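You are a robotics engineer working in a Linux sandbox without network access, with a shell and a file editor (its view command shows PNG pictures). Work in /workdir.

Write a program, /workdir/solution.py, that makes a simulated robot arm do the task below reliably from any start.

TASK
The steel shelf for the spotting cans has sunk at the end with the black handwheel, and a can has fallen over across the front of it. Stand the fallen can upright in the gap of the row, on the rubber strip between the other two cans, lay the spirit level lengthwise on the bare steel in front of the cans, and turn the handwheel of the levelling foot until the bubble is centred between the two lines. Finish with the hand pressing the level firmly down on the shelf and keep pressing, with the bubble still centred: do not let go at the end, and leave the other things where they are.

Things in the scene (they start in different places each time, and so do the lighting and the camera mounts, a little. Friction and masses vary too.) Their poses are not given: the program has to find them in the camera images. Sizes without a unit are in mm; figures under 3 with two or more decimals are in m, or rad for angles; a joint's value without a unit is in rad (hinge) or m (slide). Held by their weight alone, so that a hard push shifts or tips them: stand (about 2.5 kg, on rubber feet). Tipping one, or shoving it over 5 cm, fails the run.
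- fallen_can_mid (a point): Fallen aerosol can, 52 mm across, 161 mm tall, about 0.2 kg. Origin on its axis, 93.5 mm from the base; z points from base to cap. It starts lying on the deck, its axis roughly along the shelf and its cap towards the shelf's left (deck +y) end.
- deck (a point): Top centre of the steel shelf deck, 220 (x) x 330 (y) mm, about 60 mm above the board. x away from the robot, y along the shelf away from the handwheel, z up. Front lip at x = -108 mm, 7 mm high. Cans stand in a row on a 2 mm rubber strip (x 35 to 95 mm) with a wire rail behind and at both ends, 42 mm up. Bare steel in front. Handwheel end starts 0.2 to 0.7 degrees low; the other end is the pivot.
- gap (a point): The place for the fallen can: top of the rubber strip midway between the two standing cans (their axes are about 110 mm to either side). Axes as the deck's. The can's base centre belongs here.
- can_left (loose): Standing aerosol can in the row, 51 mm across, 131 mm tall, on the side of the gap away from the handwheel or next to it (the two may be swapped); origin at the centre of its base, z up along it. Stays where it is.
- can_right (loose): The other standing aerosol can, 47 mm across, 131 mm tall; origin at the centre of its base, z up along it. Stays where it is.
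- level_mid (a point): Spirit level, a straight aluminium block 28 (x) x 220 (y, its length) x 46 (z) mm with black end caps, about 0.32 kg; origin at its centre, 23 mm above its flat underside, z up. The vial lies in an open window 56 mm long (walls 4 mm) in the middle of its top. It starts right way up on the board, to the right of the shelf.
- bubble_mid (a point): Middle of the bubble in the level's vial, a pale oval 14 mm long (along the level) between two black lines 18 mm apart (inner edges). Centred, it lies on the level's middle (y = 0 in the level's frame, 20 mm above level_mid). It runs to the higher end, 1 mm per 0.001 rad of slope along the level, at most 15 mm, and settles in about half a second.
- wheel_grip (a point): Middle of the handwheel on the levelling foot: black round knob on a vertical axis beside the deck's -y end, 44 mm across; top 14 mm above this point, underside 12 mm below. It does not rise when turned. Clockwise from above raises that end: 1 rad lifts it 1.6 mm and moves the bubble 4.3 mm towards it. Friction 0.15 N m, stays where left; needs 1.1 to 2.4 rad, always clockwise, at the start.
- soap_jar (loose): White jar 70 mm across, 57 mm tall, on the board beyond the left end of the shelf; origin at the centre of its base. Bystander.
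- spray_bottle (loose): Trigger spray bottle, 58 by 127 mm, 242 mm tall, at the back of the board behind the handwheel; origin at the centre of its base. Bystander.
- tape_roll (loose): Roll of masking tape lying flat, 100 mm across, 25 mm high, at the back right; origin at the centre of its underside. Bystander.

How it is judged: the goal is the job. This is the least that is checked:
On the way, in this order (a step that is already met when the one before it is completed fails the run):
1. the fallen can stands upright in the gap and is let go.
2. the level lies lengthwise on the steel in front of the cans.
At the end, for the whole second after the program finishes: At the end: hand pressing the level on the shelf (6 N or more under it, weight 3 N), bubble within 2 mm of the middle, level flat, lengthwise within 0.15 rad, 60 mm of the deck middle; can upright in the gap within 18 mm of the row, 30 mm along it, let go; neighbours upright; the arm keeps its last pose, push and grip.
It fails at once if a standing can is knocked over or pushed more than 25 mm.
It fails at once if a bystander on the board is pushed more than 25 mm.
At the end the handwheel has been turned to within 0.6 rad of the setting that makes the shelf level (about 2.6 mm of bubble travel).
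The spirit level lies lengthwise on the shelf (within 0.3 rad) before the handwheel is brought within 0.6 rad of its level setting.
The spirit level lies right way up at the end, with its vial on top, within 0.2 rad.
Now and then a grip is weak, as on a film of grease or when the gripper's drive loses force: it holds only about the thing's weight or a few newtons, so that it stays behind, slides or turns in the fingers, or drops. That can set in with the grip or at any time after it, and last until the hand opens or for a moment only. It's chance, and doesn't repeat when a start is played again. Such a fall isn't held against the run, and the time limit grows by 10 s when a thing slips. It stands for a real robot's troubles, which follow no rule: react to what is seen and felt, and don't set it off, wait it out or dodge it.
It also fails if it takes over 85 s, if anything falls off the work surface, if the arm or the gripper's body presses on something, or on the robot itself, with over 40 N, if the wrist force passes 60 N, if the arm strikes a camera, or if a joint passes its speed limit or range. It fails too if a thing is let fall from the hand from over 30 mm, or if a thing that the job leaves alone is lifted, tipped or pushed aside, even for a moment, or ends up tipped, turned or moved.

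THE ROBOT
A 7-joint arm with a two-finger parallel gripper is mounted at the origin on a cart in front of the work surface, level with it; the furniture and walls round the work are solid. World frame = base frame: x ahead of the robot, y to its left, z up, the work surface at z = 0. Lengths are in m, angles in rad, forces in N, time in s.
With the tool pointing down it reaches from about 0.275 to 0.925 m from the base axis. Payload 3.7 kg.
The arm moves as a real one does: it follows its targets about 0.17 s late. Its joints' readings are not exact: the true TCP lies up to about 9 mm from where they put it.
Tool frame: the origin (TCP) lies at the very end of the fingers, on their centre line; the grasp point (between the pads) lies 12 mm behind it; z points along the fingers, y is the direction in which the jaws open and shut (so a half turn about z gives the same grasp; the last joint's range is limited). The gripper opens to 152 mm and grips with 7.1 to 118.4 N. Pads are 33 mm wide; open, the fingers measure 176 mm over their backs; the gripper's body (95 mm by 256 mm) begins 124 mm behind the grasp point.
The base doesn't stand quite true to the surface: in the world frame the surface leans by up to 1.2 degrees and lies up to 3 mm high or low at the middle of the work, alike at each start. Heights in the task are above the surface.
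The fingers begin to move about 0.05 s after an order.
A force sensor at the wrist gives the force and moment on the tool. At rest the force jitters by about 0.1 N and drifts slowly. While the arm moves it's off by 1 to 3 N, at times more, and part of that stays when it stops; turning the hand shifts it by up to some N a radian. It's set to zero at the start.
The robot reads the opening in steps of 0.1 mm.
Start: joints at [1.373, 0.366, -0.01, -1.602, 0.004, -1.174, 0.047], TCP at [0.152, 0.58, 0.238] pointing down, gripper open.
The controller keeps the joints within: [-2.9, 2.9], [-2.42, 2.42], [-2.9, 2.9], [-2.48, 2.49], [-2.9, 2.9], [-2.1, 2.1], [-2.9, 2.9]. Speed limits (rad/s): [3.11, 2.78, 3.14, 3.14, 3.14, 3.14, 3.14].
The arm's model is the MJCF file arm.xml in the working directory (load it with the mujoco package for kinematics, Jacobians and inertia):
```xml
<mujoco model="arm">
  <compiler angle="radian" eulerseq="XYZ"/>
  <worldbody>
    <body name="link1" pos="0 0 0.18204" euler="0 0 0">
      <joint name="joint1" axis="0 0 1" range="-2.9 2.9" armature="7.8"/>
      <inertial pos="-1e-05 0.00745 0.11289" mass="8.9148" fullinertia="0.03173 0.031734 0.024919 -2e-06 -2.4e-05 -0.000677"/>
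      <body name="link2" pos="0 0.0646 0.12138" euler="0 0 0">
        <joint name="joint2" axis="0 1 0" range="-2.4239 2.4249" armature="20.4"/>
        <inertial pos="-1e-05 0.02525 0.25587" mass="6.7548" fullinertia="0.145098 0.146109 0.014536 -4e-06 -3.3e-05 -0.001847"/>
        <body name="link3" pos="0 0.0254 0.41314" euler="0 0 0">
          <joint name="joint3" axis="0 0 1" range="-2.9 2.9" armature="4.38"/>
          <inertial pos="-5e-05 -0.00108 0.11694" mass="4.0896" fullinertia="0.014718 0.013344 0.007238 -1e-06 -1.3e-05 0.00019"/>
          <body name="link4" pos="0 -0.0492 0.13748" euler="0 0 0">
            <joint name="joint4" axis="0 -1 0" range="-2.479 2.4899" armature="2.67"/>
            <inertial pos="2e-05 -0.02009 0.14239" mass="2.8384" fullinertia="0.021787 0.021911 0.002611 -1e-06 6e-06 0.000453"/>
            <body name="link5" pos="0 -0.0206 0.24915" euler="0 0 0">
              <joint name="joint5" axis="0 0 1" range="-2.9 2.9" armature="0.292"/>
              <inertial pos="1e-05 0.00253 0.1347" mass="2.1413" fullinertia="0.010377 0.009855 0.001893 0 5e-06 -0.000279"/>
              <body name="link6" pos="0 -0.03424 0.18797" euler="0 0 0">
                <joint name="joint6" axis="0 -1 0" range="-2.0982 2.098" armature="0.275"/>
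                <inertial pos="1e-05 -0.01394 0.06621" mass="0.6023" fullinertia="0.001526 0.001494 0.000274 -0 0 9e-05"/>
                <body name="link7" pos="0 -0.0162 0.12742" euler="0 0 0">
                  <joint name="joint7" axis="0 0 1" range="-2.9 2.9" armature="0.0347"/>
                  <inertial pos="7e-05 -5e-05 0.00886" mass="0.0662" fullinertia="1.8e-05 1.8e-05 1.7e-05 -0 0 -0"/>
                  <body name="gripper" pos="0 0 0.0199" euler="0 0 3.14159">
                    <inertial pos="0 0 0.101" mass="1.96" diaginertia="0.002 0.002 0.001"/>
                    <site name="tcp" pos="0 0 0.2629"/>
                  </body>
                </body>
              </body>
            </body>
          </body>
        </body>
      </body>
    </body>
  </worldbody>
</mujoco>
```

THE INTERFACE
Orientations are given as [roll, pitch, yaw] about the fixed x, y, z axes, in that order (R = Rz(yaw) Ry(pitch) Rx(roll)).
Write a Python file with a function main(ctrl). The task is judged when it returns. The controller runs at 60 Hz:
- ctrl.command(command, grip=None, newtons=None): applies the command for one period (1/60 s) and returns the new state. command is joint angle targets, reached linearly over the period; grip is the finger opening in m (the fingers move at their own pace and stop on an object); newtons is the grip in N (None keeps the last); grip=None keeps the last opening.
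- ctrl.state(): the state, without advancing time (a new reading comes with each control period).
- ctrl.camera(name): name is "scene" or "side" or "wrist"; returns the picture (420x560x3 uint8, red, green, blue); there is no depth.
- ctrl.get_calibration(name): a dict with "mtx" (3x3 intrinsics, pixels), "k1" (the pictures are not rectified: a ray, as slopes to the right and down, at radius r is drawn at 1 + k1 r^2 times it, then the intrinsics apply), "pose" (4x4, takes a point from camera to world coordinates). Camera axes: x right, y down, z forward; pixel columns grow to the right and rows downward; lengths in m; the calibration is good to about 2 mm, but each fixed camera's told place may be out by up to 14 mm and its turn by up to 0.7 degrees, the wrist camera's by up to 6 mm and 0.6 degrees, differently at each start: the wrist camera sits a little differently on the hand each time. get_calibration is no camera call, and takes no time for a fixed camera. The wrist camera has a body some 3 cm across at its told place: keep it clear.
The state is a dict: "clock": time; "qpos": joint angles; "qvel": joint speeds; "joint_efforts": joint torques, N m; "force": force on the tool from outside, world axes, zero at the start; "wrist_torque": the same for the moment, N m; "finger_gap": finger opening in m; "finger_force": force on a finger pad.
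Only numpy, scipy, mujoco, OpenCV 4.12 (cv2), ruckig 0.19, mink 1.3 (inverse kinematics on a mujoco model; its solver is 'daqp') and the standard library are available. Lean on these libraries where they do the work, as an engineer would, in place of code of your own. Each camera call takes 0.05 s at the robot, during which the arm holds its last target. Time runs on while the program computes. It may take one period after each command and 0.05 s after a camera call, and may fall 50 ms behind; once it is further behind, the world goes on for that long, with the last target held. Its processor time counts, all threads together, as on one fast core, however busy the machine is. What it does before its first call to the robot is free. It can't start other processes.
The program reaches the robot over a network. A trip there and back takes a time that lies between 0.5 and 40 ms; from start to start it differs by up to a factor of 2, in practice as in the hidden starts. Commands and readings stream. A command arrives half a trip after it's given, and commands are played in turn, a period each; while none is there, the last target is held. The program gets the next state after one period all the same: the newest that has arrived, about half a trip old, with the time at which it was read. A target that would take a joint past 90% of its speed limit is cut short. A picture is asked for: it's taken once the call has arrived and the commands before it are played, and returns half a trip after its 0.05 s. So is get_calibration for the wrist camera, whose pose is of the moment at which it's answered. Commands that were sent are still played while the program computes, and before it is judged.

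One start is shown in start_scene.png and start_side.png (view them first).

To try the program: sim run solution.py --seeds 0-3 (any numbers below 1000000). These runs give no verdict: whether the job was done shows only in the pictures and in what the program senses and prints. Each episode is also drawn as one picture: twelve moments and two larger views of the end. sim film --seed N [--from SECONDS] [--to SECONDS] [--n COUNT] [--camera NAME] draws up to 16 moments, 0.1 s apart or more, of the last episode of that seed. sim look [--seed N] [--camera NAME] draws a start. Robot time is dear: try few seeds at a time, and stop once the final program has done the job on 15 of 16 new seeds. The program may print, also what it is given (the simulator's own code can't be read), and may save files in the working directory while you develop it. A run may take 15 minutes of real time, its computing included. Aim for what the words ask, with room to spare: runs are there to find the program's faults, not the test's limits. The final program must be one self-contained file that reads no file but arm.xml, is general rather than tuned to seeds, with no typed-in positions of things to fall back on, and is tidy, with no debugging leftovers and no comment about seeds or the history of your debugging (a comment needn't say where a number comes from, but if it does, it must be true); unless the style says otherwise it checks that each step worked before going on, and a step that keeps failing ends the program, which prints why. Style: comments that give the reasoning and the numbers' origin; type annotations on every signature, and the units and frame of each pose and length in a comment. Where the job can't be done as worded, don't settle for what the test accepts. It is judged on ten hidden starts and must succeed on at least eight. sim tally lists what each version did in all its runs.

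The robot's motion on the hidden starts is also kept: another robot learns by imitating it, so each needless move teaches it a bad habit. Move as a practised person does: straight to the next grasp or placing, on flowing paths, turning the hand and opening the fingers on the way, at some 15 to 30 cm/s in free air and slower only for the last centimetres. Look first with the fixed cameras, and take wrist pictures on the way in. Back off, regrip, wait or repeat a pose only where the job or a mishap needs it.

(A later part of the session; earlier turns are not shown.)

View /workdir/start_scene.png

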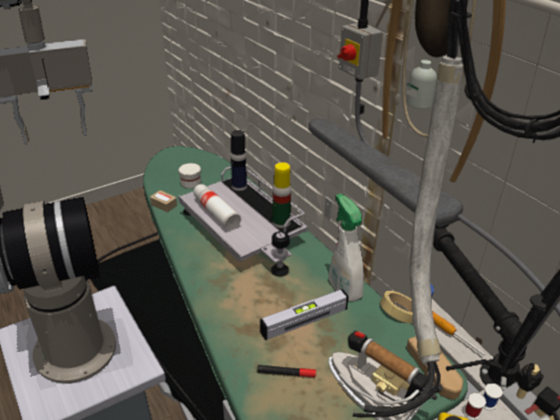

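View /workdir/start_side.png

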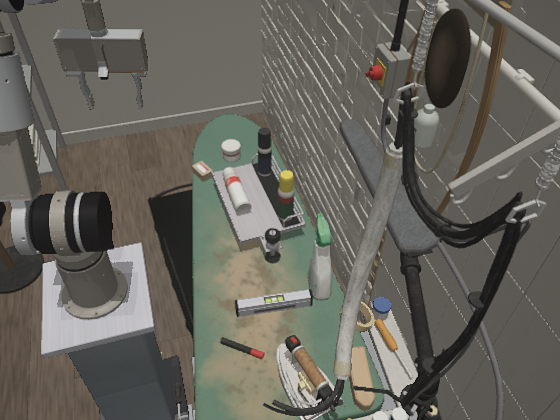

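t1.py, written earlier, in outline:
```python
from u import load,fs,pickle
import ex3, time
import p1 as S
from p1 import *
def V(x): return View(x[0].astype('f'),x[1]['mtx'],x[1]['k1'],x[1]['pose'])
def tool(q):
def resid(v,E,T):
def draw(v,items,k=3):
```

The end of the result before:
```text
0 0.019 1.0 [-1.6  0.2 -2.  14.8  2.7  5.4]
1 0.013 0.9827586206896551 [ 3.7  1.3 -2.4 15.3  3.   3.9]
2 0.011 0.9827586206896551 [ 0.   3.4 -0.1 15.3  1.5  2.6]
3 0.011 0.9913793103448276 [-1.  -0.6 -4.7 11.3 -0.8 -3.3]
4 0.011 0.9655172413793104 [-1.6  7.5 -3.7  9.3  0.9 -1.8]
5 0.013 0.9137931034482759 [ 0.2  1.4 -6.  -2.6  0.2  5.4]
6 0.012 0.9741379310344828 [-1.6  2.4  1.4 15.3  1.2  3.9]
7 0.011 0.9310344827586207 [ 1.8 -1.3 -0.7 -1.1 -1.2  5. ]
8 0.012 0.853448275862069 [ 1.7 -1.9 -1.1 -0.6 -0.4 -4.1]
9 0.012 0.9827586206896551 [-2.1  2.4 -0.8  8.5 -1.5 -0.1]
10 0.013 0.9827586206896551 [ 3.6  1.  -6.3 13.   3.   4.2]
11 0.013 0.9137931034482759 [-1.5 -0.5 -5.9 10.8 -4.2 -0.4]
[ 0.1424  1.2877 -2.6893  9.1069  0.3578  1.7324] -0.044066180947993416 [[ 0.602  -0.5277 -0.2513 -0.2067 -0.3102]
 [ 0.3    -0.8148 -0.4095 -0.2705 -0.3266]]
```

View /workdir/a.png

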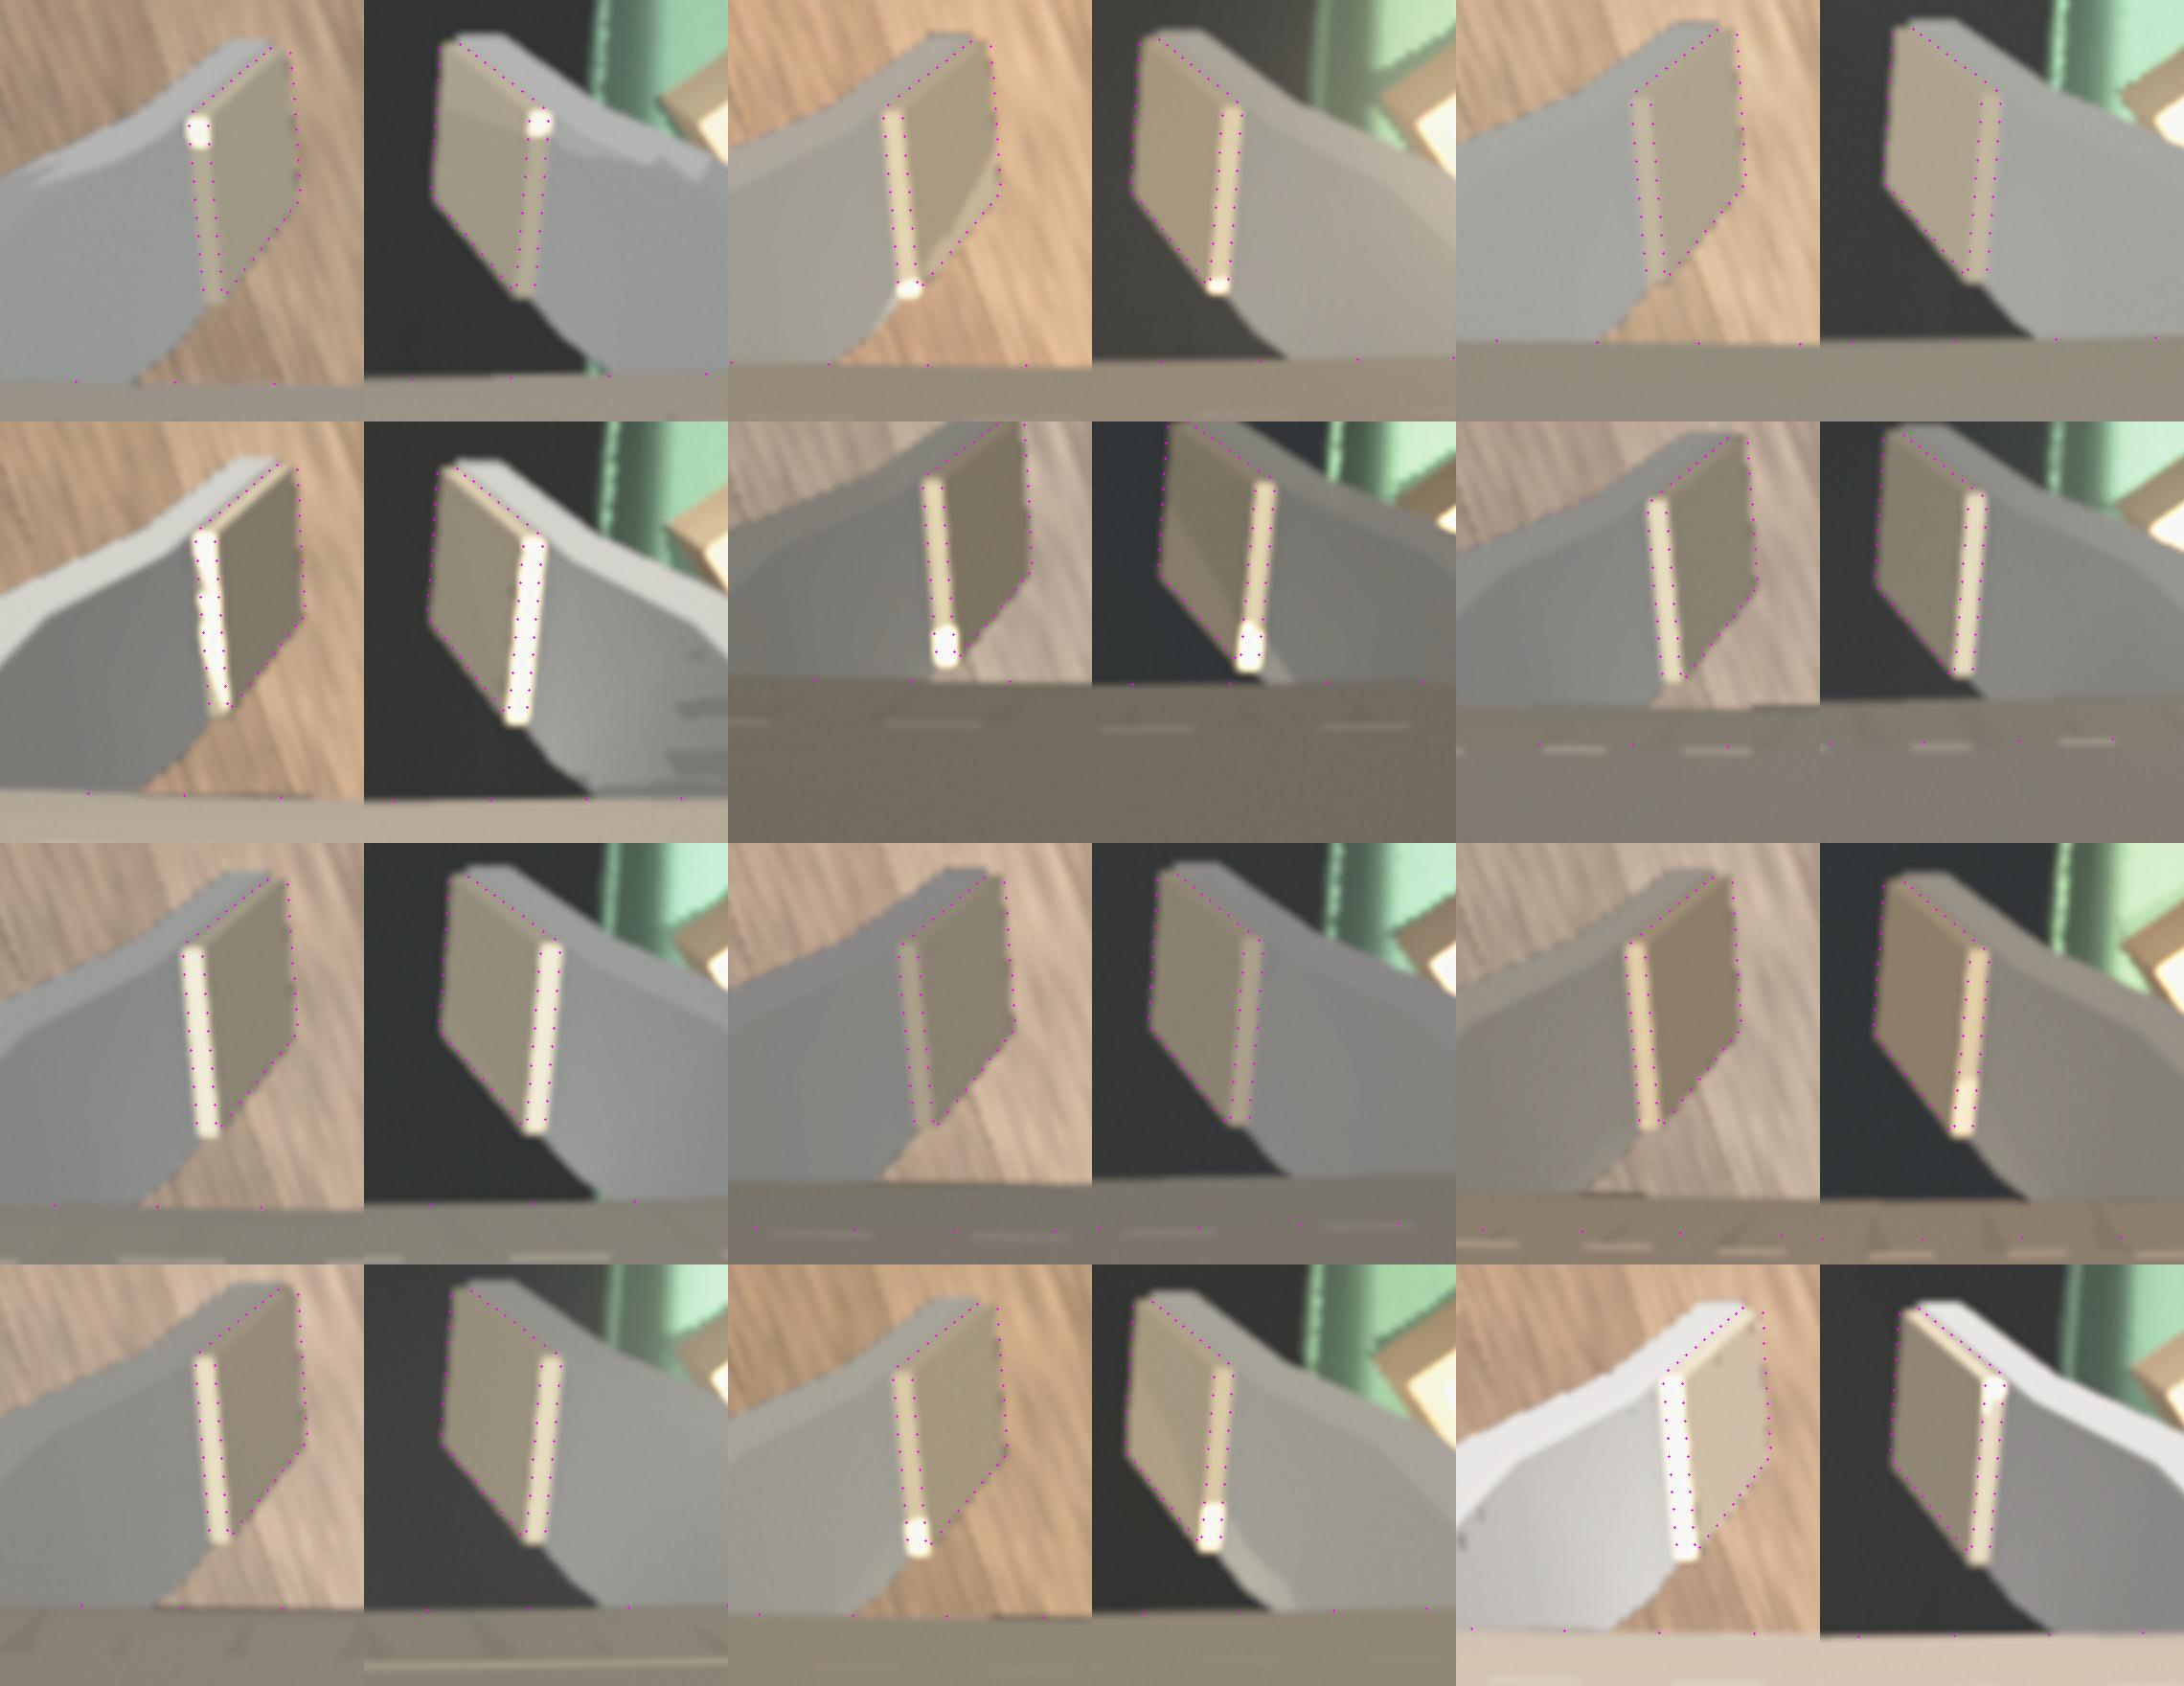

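```bash
cd /workdir; cat > t2.py <<'E'
from t1 import *
o,l=pickle.load(open('ex3.pkl','rb'))
def run(ds,show=False):
    R=[];Xs=[]
    for d in ds:
        v,E,F,s,M=mount(d);D=inv(M)@inv(F)@M;x=np.r_[D[:3,3],Rotation.from_matrix(D[:3,:3]).as_rotvec()]*1e3;Xs.append(x);R.append(resid(v,E,F))
        if show: print(round(d['state']['finger_gap'],3),round(s,2),x.round(1))
    R=np.median(R,0);print(np.mean(Xs,0).round(1),R[16:].reshape(2,5,10).mean((0,2)))
ds=[load(i) for i in range(12)]
for pad,b in [((.0153,-.046,-.002,.0033),.0325),((.015,-.046,-.002,.0033),.0325),((.0153,-.047,-.003,.0033),.033),((.0153,-.046,-.0025,.0033),.033)]:
    S.PAD=dict(zip('abcd',pad));S.BODY_EDGE=(b,-.16);print(pad,b);run(ds)
run(ds,1);run([o[i] for i in (0,1,2,3,5,6,7)],1)
E
python t2.py
```

```text
(0.0153, -0.046, -0.002, 0.0033) 0.0325
[ 0.1  0.2 -3.   5.4  0.5  2. ] [ 0.1879 -0.1145 -0.1577 -0.0277 -0.0934]
(0.015, -0.046, -0.002, 0.0033) 0.0325
[ 0.1  0.2 -3.   5.1  0.7  1.7] [ 0.1831 -0.4266 -0.4345 -0.0179 -0.0997]
(0.0153, -0.047, -0.003, 0.0033) 0.033
[ 0.  -1.  -3.7  0.1  1.   1.8] [ 0.1415 -0.0097 -0.2981  0.0872 -0.173 ]
(0.0153, -0.046, -0.0025, 0.0033) 0.033
[-0.1 -0.5 -3.   2.5  1.3  1.9] [ 0.0048 -0.0589 -0.2407 -0.0371 -0.0697]
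0.152 1.0 [-1.6 -2.7 -2.1  3.9  3.   5.5]
0.152 0.99 [ 3.5 -1.6 -2.5  4.   3.6  4.2]
0.152 1.0 [-0.4  0.4 -0.4  3.4  3.4  2.7]
0.152 1.0 [-1.4 -3.4 -4.5  1.4  0.5 -3.9]
0.152 1.0 [-1.9  4.6 -3.9 -1.2  2.2 -2.4]
0.152 0.98 [-0.1  2.9 -6.9  2.8  1.4  6.4]
0.152 0.99 [-2.1 -0.4  1.3  4.7  3.2  4.5]
0.152 0.99 [ 1.6  0.6 -1.7  6.5 -0.2  5.5]
0.152 0.98 [ 1.7 -1.1 -1.9  2.7 -0.1 -3.6]
0.152 1.0 [-2.2 -0.6 -0.9 -3.3 -1.2  1. ]
0.152 1.0 [ 3.7 -2.  -6.4  1.9  2.8  4.2]
0.152 1.0 [-1.9 -3.1 -5.8  3.3 -2.5 -1.2]
[-0.1 -0.5 -3.   2.5  1.3  1.9] [ 0.0048 -0.0589 -0.2407 -0.0371 -0.0697]
0.152 1.0 [-1.6 -2.7 -2.1  3.8  2.7  5.7]
0.152 1.0 [-1.4 -2.8 -1.9  3.5  2.8  6.2]
0.1 0.99 [-1.8 -2.9 -2.3  3.2  3.4  5.9]
0.06 0.98 [-1.8 -3.2 -3.2  2.3  3.2  6. ]
0.152 0.97 [-2.2 -2.6 -2.   3.1  4.1  5.2]
0.08 0.99 [-2.1 -3.2 -2.8  2.2  4.7  5.9]
0.08 0.98 [-1.6 -3.1 -2.7  1.7  2.3  5.9]
[-1.8 -2.9 -2.4  2.8  3.3  5.8] [ 0.1774  0.0551  0.1719  0.1727 -0.02  ]
```

```bash
cd /workdir; sed -i 's/^PAD = .*/PAD = dict(half=0.0153, near=-0.046, far=-0.0025, thick=0.0033)/; s/^BODY_EDGE = .*/BODY_EDGE = (0.033, -0.160)/' p1.py; cat > p2.py <<'E'


# ---------------------------------------------------------------- finding the things
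def correct_mount(view: View, gap: float) -> Array:
    """True pose of the wrist camera in the tool frame; `view.pose` is the told one, in that frame."""
    told = view.pose
    fingers, support = fit_outline([view], lambda eye: finger_outline(gap),
                                   lambda x: told @ pose(x[:3], x[3:]) @ inv(told), [0.003] * 3 + [0.005] * 3)
    if support < 0.6:
        raise StepFailed("the fingers are not recognised in the wrist picture")
    return inv(fingers) @ told


def search_deck(view: View) -> Array:
    """Rough pose of the deck: a pale grey rectangle with a black strip behind, anywhere in reach."""
    cell = 0.005
    xs, ys = np.arange(0.2, 0.9, cell), np.arange(-0.6, 0.7, cell)
    grid = np.stack(np.broadcast_arrays(xs[None], ys[:, None], DECK_HEIGHT), -1)
    plan = view.sample(view.project(grid))
    light = plan.mean(-1)
    steel = np.clip(light / np.percentile(light, 95), 0, 0.8) - 1.5 * np.ptp(plan, axis=-1) / (light + 20)
    u, v = np.meshgrid(*[np.arange(-0.2, 0.2 + cell / 2, cell)] * 2)
    best = (-np.inf, np.eye(4))
    for yaw in np.arange(-0.6, 0.61, 0.075):
        x, y = u * np.cos(yaw) + v * np.sin(yaw), np.abs(v * np.cos(yaw) - u * np.sin(yaw))
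        bare = (x > -DECK_HALF_X) & (x < STRIP_FRONT) & (y < DECK_HALF_Y)
        around = (x > -DECK_HALF_X - 0.025) & (x < STRIP_BACK) & (y < DECK_HALF_Y + 0.025) & ~bare
        template = (bare / bare.sum() - around / around.sum()).astype(np.float32)
        _, score, _, (col, row) = cv2.minMaxLoc(cv2.matchTemplate(steel.astype(np.float32), template, cv2.TM_CCORR))
        if score > best[0]:
            best = (score, pose(grid[row + len(u) // 2, col + len(u) // 2], yaw * Z))
    return best[1]


def fit_deck(view: View, guess: Array, spread: Sequence[float]) -> Array:
    """Deck pose from one picture; `spread` is the doubt in the guess along and about its axes."""
    deck, support = fit_outline([view], deck_outline, free_about(guess, range(6)), spread)
    if support < 0.45:
        raise StepFailed("the shelf is not recognised")
    return deck


def fit_row_can(views: Sequence[View], deck: Array, side: int) -> Array:
    """Base centre (deck frame, m) of the standing can on one side (+1, -1) of the gap."""
    guess = deck @ pose((ROW_X, side * ROW_PITCH, STRIP_TOP))
    can, support = fit_outline(views, row_can_outline, free_about(guess, (0, 1)), (0.006, 0.008))
    if support < 0.35:
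        raise StepFailed("a standing can is not recognised")
    return apply(inv(deck), can[:3, 3])


def best_fit(views: Sequence[View], outline: Callable[[Array], Array], guesses: Sequence[Array],
             axes: Sequence[int], spread: Sequence[float]) -> tuple[Array, float]:
    """Fit from the two guesses that lie on the most edge, and keep the better result."""
    def promise(guess: Array) -> float:
        total = 0.0
        for view in views:
            seen = edge_normals(view, outline(apply(inv(guess), view.pose[:3, 3])), guess, [guess])
            total += edge_strength(view, *seen[:3], np.arange(-3, 3.25, 0.5)).max(1).sum()
        return total

    fits = [fit_outline(views, outline, free_about(guess, axes), spread)
            for guess in sorted(guesses, key=promise)[-2:]]
    return max(fits, key=lambda fit: fit[1], default=(np.eye(4), 0.0))


def lying(deck: Array, centre: Array, yaw: float) -> Array:
    """Pose of a can with its origin at `centre` (deck frame, m), x down, its cap `yaw` from deck +y."""
    return deck @ pose(centre, yaw * Z) @ pose(rotvec=-np.pi / 2 * X) @ pose(rotvec=np.pi / 2 * Z)


def search_can(views: Sequence[View], deck: Array, yaws: Sequence[float], floors: Sequence[float]) -> tuple[Array, float]:
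    """Pose and outline support of the can lying at one of the `floors` (deck frame, m)."""
    guesses = []
    for pixel in blobs(is_red(views[0].image), 30):
        for floor in floors:
            # The visible part of the band is about half a radius above the can's axis.
            band = apply(inv(deck), views[0].on_plane(pixel, deck[2, 3] + floor + 1.6 * CAN_RADIUS))
            on_deck = abs(band[0]) < DECK_HALF_X and abs(band[1]) < DECK_HALF_Y
            if on_deck == (floor == 0) and np.hypot(*band[:2]) < 0.4:
                band[2] = floor + CAN_RADIUS
                guesses += [lying(deck, band, yaw) @ pose(-np.mean(CAN_BAND) * Z) for yaw in yaws]
    return best_fit(views, can_outline, guesses, (1, 2, 3), (0.006, 0.006, 0.12))


def search_level(views: Sequence[View], deck: Array, floor: float) -> tuple[Array, float]:
    """Pose and outline support of the level, right way up on the height `floor` (deck frame, m)."""
    guesses = []
    # The bubble and the lines cut the liquid into pieces, which the dilation joins again.
    lime = cv2.dilate(is_lime(views[0].image).astype(np.uint8), np.ones((7, 7)))
    for pixel in blobs(lime, 90)[:3]:
        centre = apply(inv(deck), views[0].on_plane(pixel, deck[2, 3] + floor + 0.040))
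        centre[2] = floor + LEVEL_HALF[2]
        guesses += [deck @ pose(centre, yaw * Z) for yaw in np.arange(0, np.pi, 0.1)]
    return best_fit(views, level_outline, guesses, (0, 1, 5), (0.004, 0.008, 0.06))
E
cat > t3.py <<'E'
import os;os.system('cat p1.py p2.py > vis.py')
from t1 import *
from vis import *
def yaw(T): return np.arctan2(T[1,0],T[0,0])
ims=[]
for i in range(len(fs)):
    d=load(i);t=time.time();vs=[V(d[c]) for c in('side','scene')];g=search_deck(vs[0]);t1=time.time()-t
    D=[]
    for v in vs:
        a,s=fit_outline([v],deck_outline,free_about(g,range(6)),[.015,.02,.003,.005,.005,.05]);D.append(a);print('  ',a[:3,3],round(yaw(a),3),round(s,2),end='')
    deck=D[0];vs=[replace(v,pose=deck@inv(a)@v.pose) for v,a in zip(vs,D)]
    rc=[fit_row_can(vs,deck,s) for s in(1,-1)]
    c,sc=search_can(vs,deck,np.arange(-.45,.46,.15),[0]);L,sl=search_level(vs,deck,-.06);cd=inv(deck)@c
    print('\n',i,round(t1,3),round(time.time()-t,3),'row',rc[0][:2]*1e3//1,rc[1][:2]*1e3//1,'can',cd[:2,3]*1e3//1,round(-cd[0,2],2),round(sc,2),'lev',L[:2,3],round(yaw(L)-1.57,2),round(sl,2))
    it=[(deck_outline,deck),(can_outline,c),(level_outline,L)]+[(row_can_outline,deck@pose(r)) for r in rc]
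    ims.append(np.hstack([draw(v,it)[340:1040,520:1100] for v in vs]))
cv2.imwrite('a.png',np.vstack([np.hstack(ims[i:i+2]) for i in (0,2)]))
E
python t3.py
```

View /workdir/a.png

```text
   [0.5389 0.147  0.0623] -0.144 0.95   [0.5529 0.1507 0.0681] -0.15 0.96
 0 0.025 0.161 row [ 67. 109.] [  63. -110.] can [ 71. -99.] -0.33 0.67 lev [ 0.4978 -0.2068] -0.04 0.87
   [0.5456 0.1977 0.0614] 0.131 0.95   [0.546  0.2122 0.0662] 0.141 0.94
 1 0.02 0.15 row [ 60. 110.] [  61. -117.] can [  68. -112.] -0.35 0.68 lev [ 0.4585 -0.2279] -0.14 0.99
   [0.5308 0.1281 0.0601] 0.02 0.95   [0.5142 0.1353 0.062 ] 0.031 0.98
 2 0.019 0.147 row [ 60. 106.] [  61. -117.] can [-76.   7.] 0.08 0.94 lev [ 0.4765 -0.2127] -0.12 1.0
   [0.545  0.1649 0.0647] -0.118 0.96   [0.5244 0.1613 0.0667] -0.12 0.95
 3 0.02 0.149 row [ 64. 104.] [  59. -112.] can [  68. -101.] -0.34 0.7 lev [ 0.5311 -0.184 ] -0.17 0.99
   [0.5536 0.207  0.0662] -0.061 0.91   [0.5508 0.1943 0.0616] -0.056 0.91
 4 0.02 0.152 row [ 60. 105.] [  58. -107.] can [-74.  32.] 0.07 0.95 lev [ 0.4734 -0.2013] -0.26 0.93
   [0.5187 0.1662 0.0635] 0.137 0.96   [0.5142 0.1728 0.0647] 0.14 0.95
 5 0.02 0.147 row [ 60. 111.] [  63. -112.] can [-62.  19.] -0.05 0.89 lev [ 0.4653 -0.2305] 0.29 1.0
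   [0.5599 0.1637 0.0651] -0.04 0.9   [0.5457 0.1631 0.0701] -0.027 0.95
 6 0.019 0.142 row [ 63. 112.] [  63. -115.] can [-79.  34.] 0.05 0.92 lev [ 0.4651 -0.2142] -0.04 1.0
   [0.5346 0.1757 0.0635] -0.14 0.93   [0.5364 0.1657 0.0646] -0.148 0.88
 7 0.018 0.138 row [ 64. 105.] [  57. -109.] can [-77.  27.] 0.06 0.96 lev [ 0.4871 -0.1882] 0.03 1.0
   [0.5341 0.1939 0.0622] 0.082 0.93   [0.5454 0.2047 0.0633] 0.089 0.96
 8 0.02 0.139 row [ 61. 107.] [  58. -111.] can [-70. -16.] -0.04 0.94 lev [ 0.4646 -0.2261] 0.09 1.0
   [0.546  0.1578 0.064 ] 0.09 0.95   [0.5561 0.158  0.0706] 0.082 0.92
 9 0.018 0.142 row [ 66. 115.] [  59. -112.] can [  60. -118.] -0.33 0.71 lev [ 0.4584 -0.1902] 0.16 1.0
   [0.5605 0.1627 0.0656] -0.1 0.94   [0.5793 0.1587 0.0685] -0.119 0.82
 10 0.019 0.146 row [ 61. 110.] [  62. -112.] can [-70.  19.] 0.11 0.86 lev [ 0.4556 -0.1853] 0.26 0.84
   [0.5258 0.1748 0.0666] -0.134 0.91   [0.5043 0.1555 0.061 ] -0.139 0.93
 11 0.019 0.149 row [ 65. 102.] [  65. -111.] can [ 73. 125.] -0.35 0.69 lev [ 0.5017 -0.2007] 0.04 0.89
```

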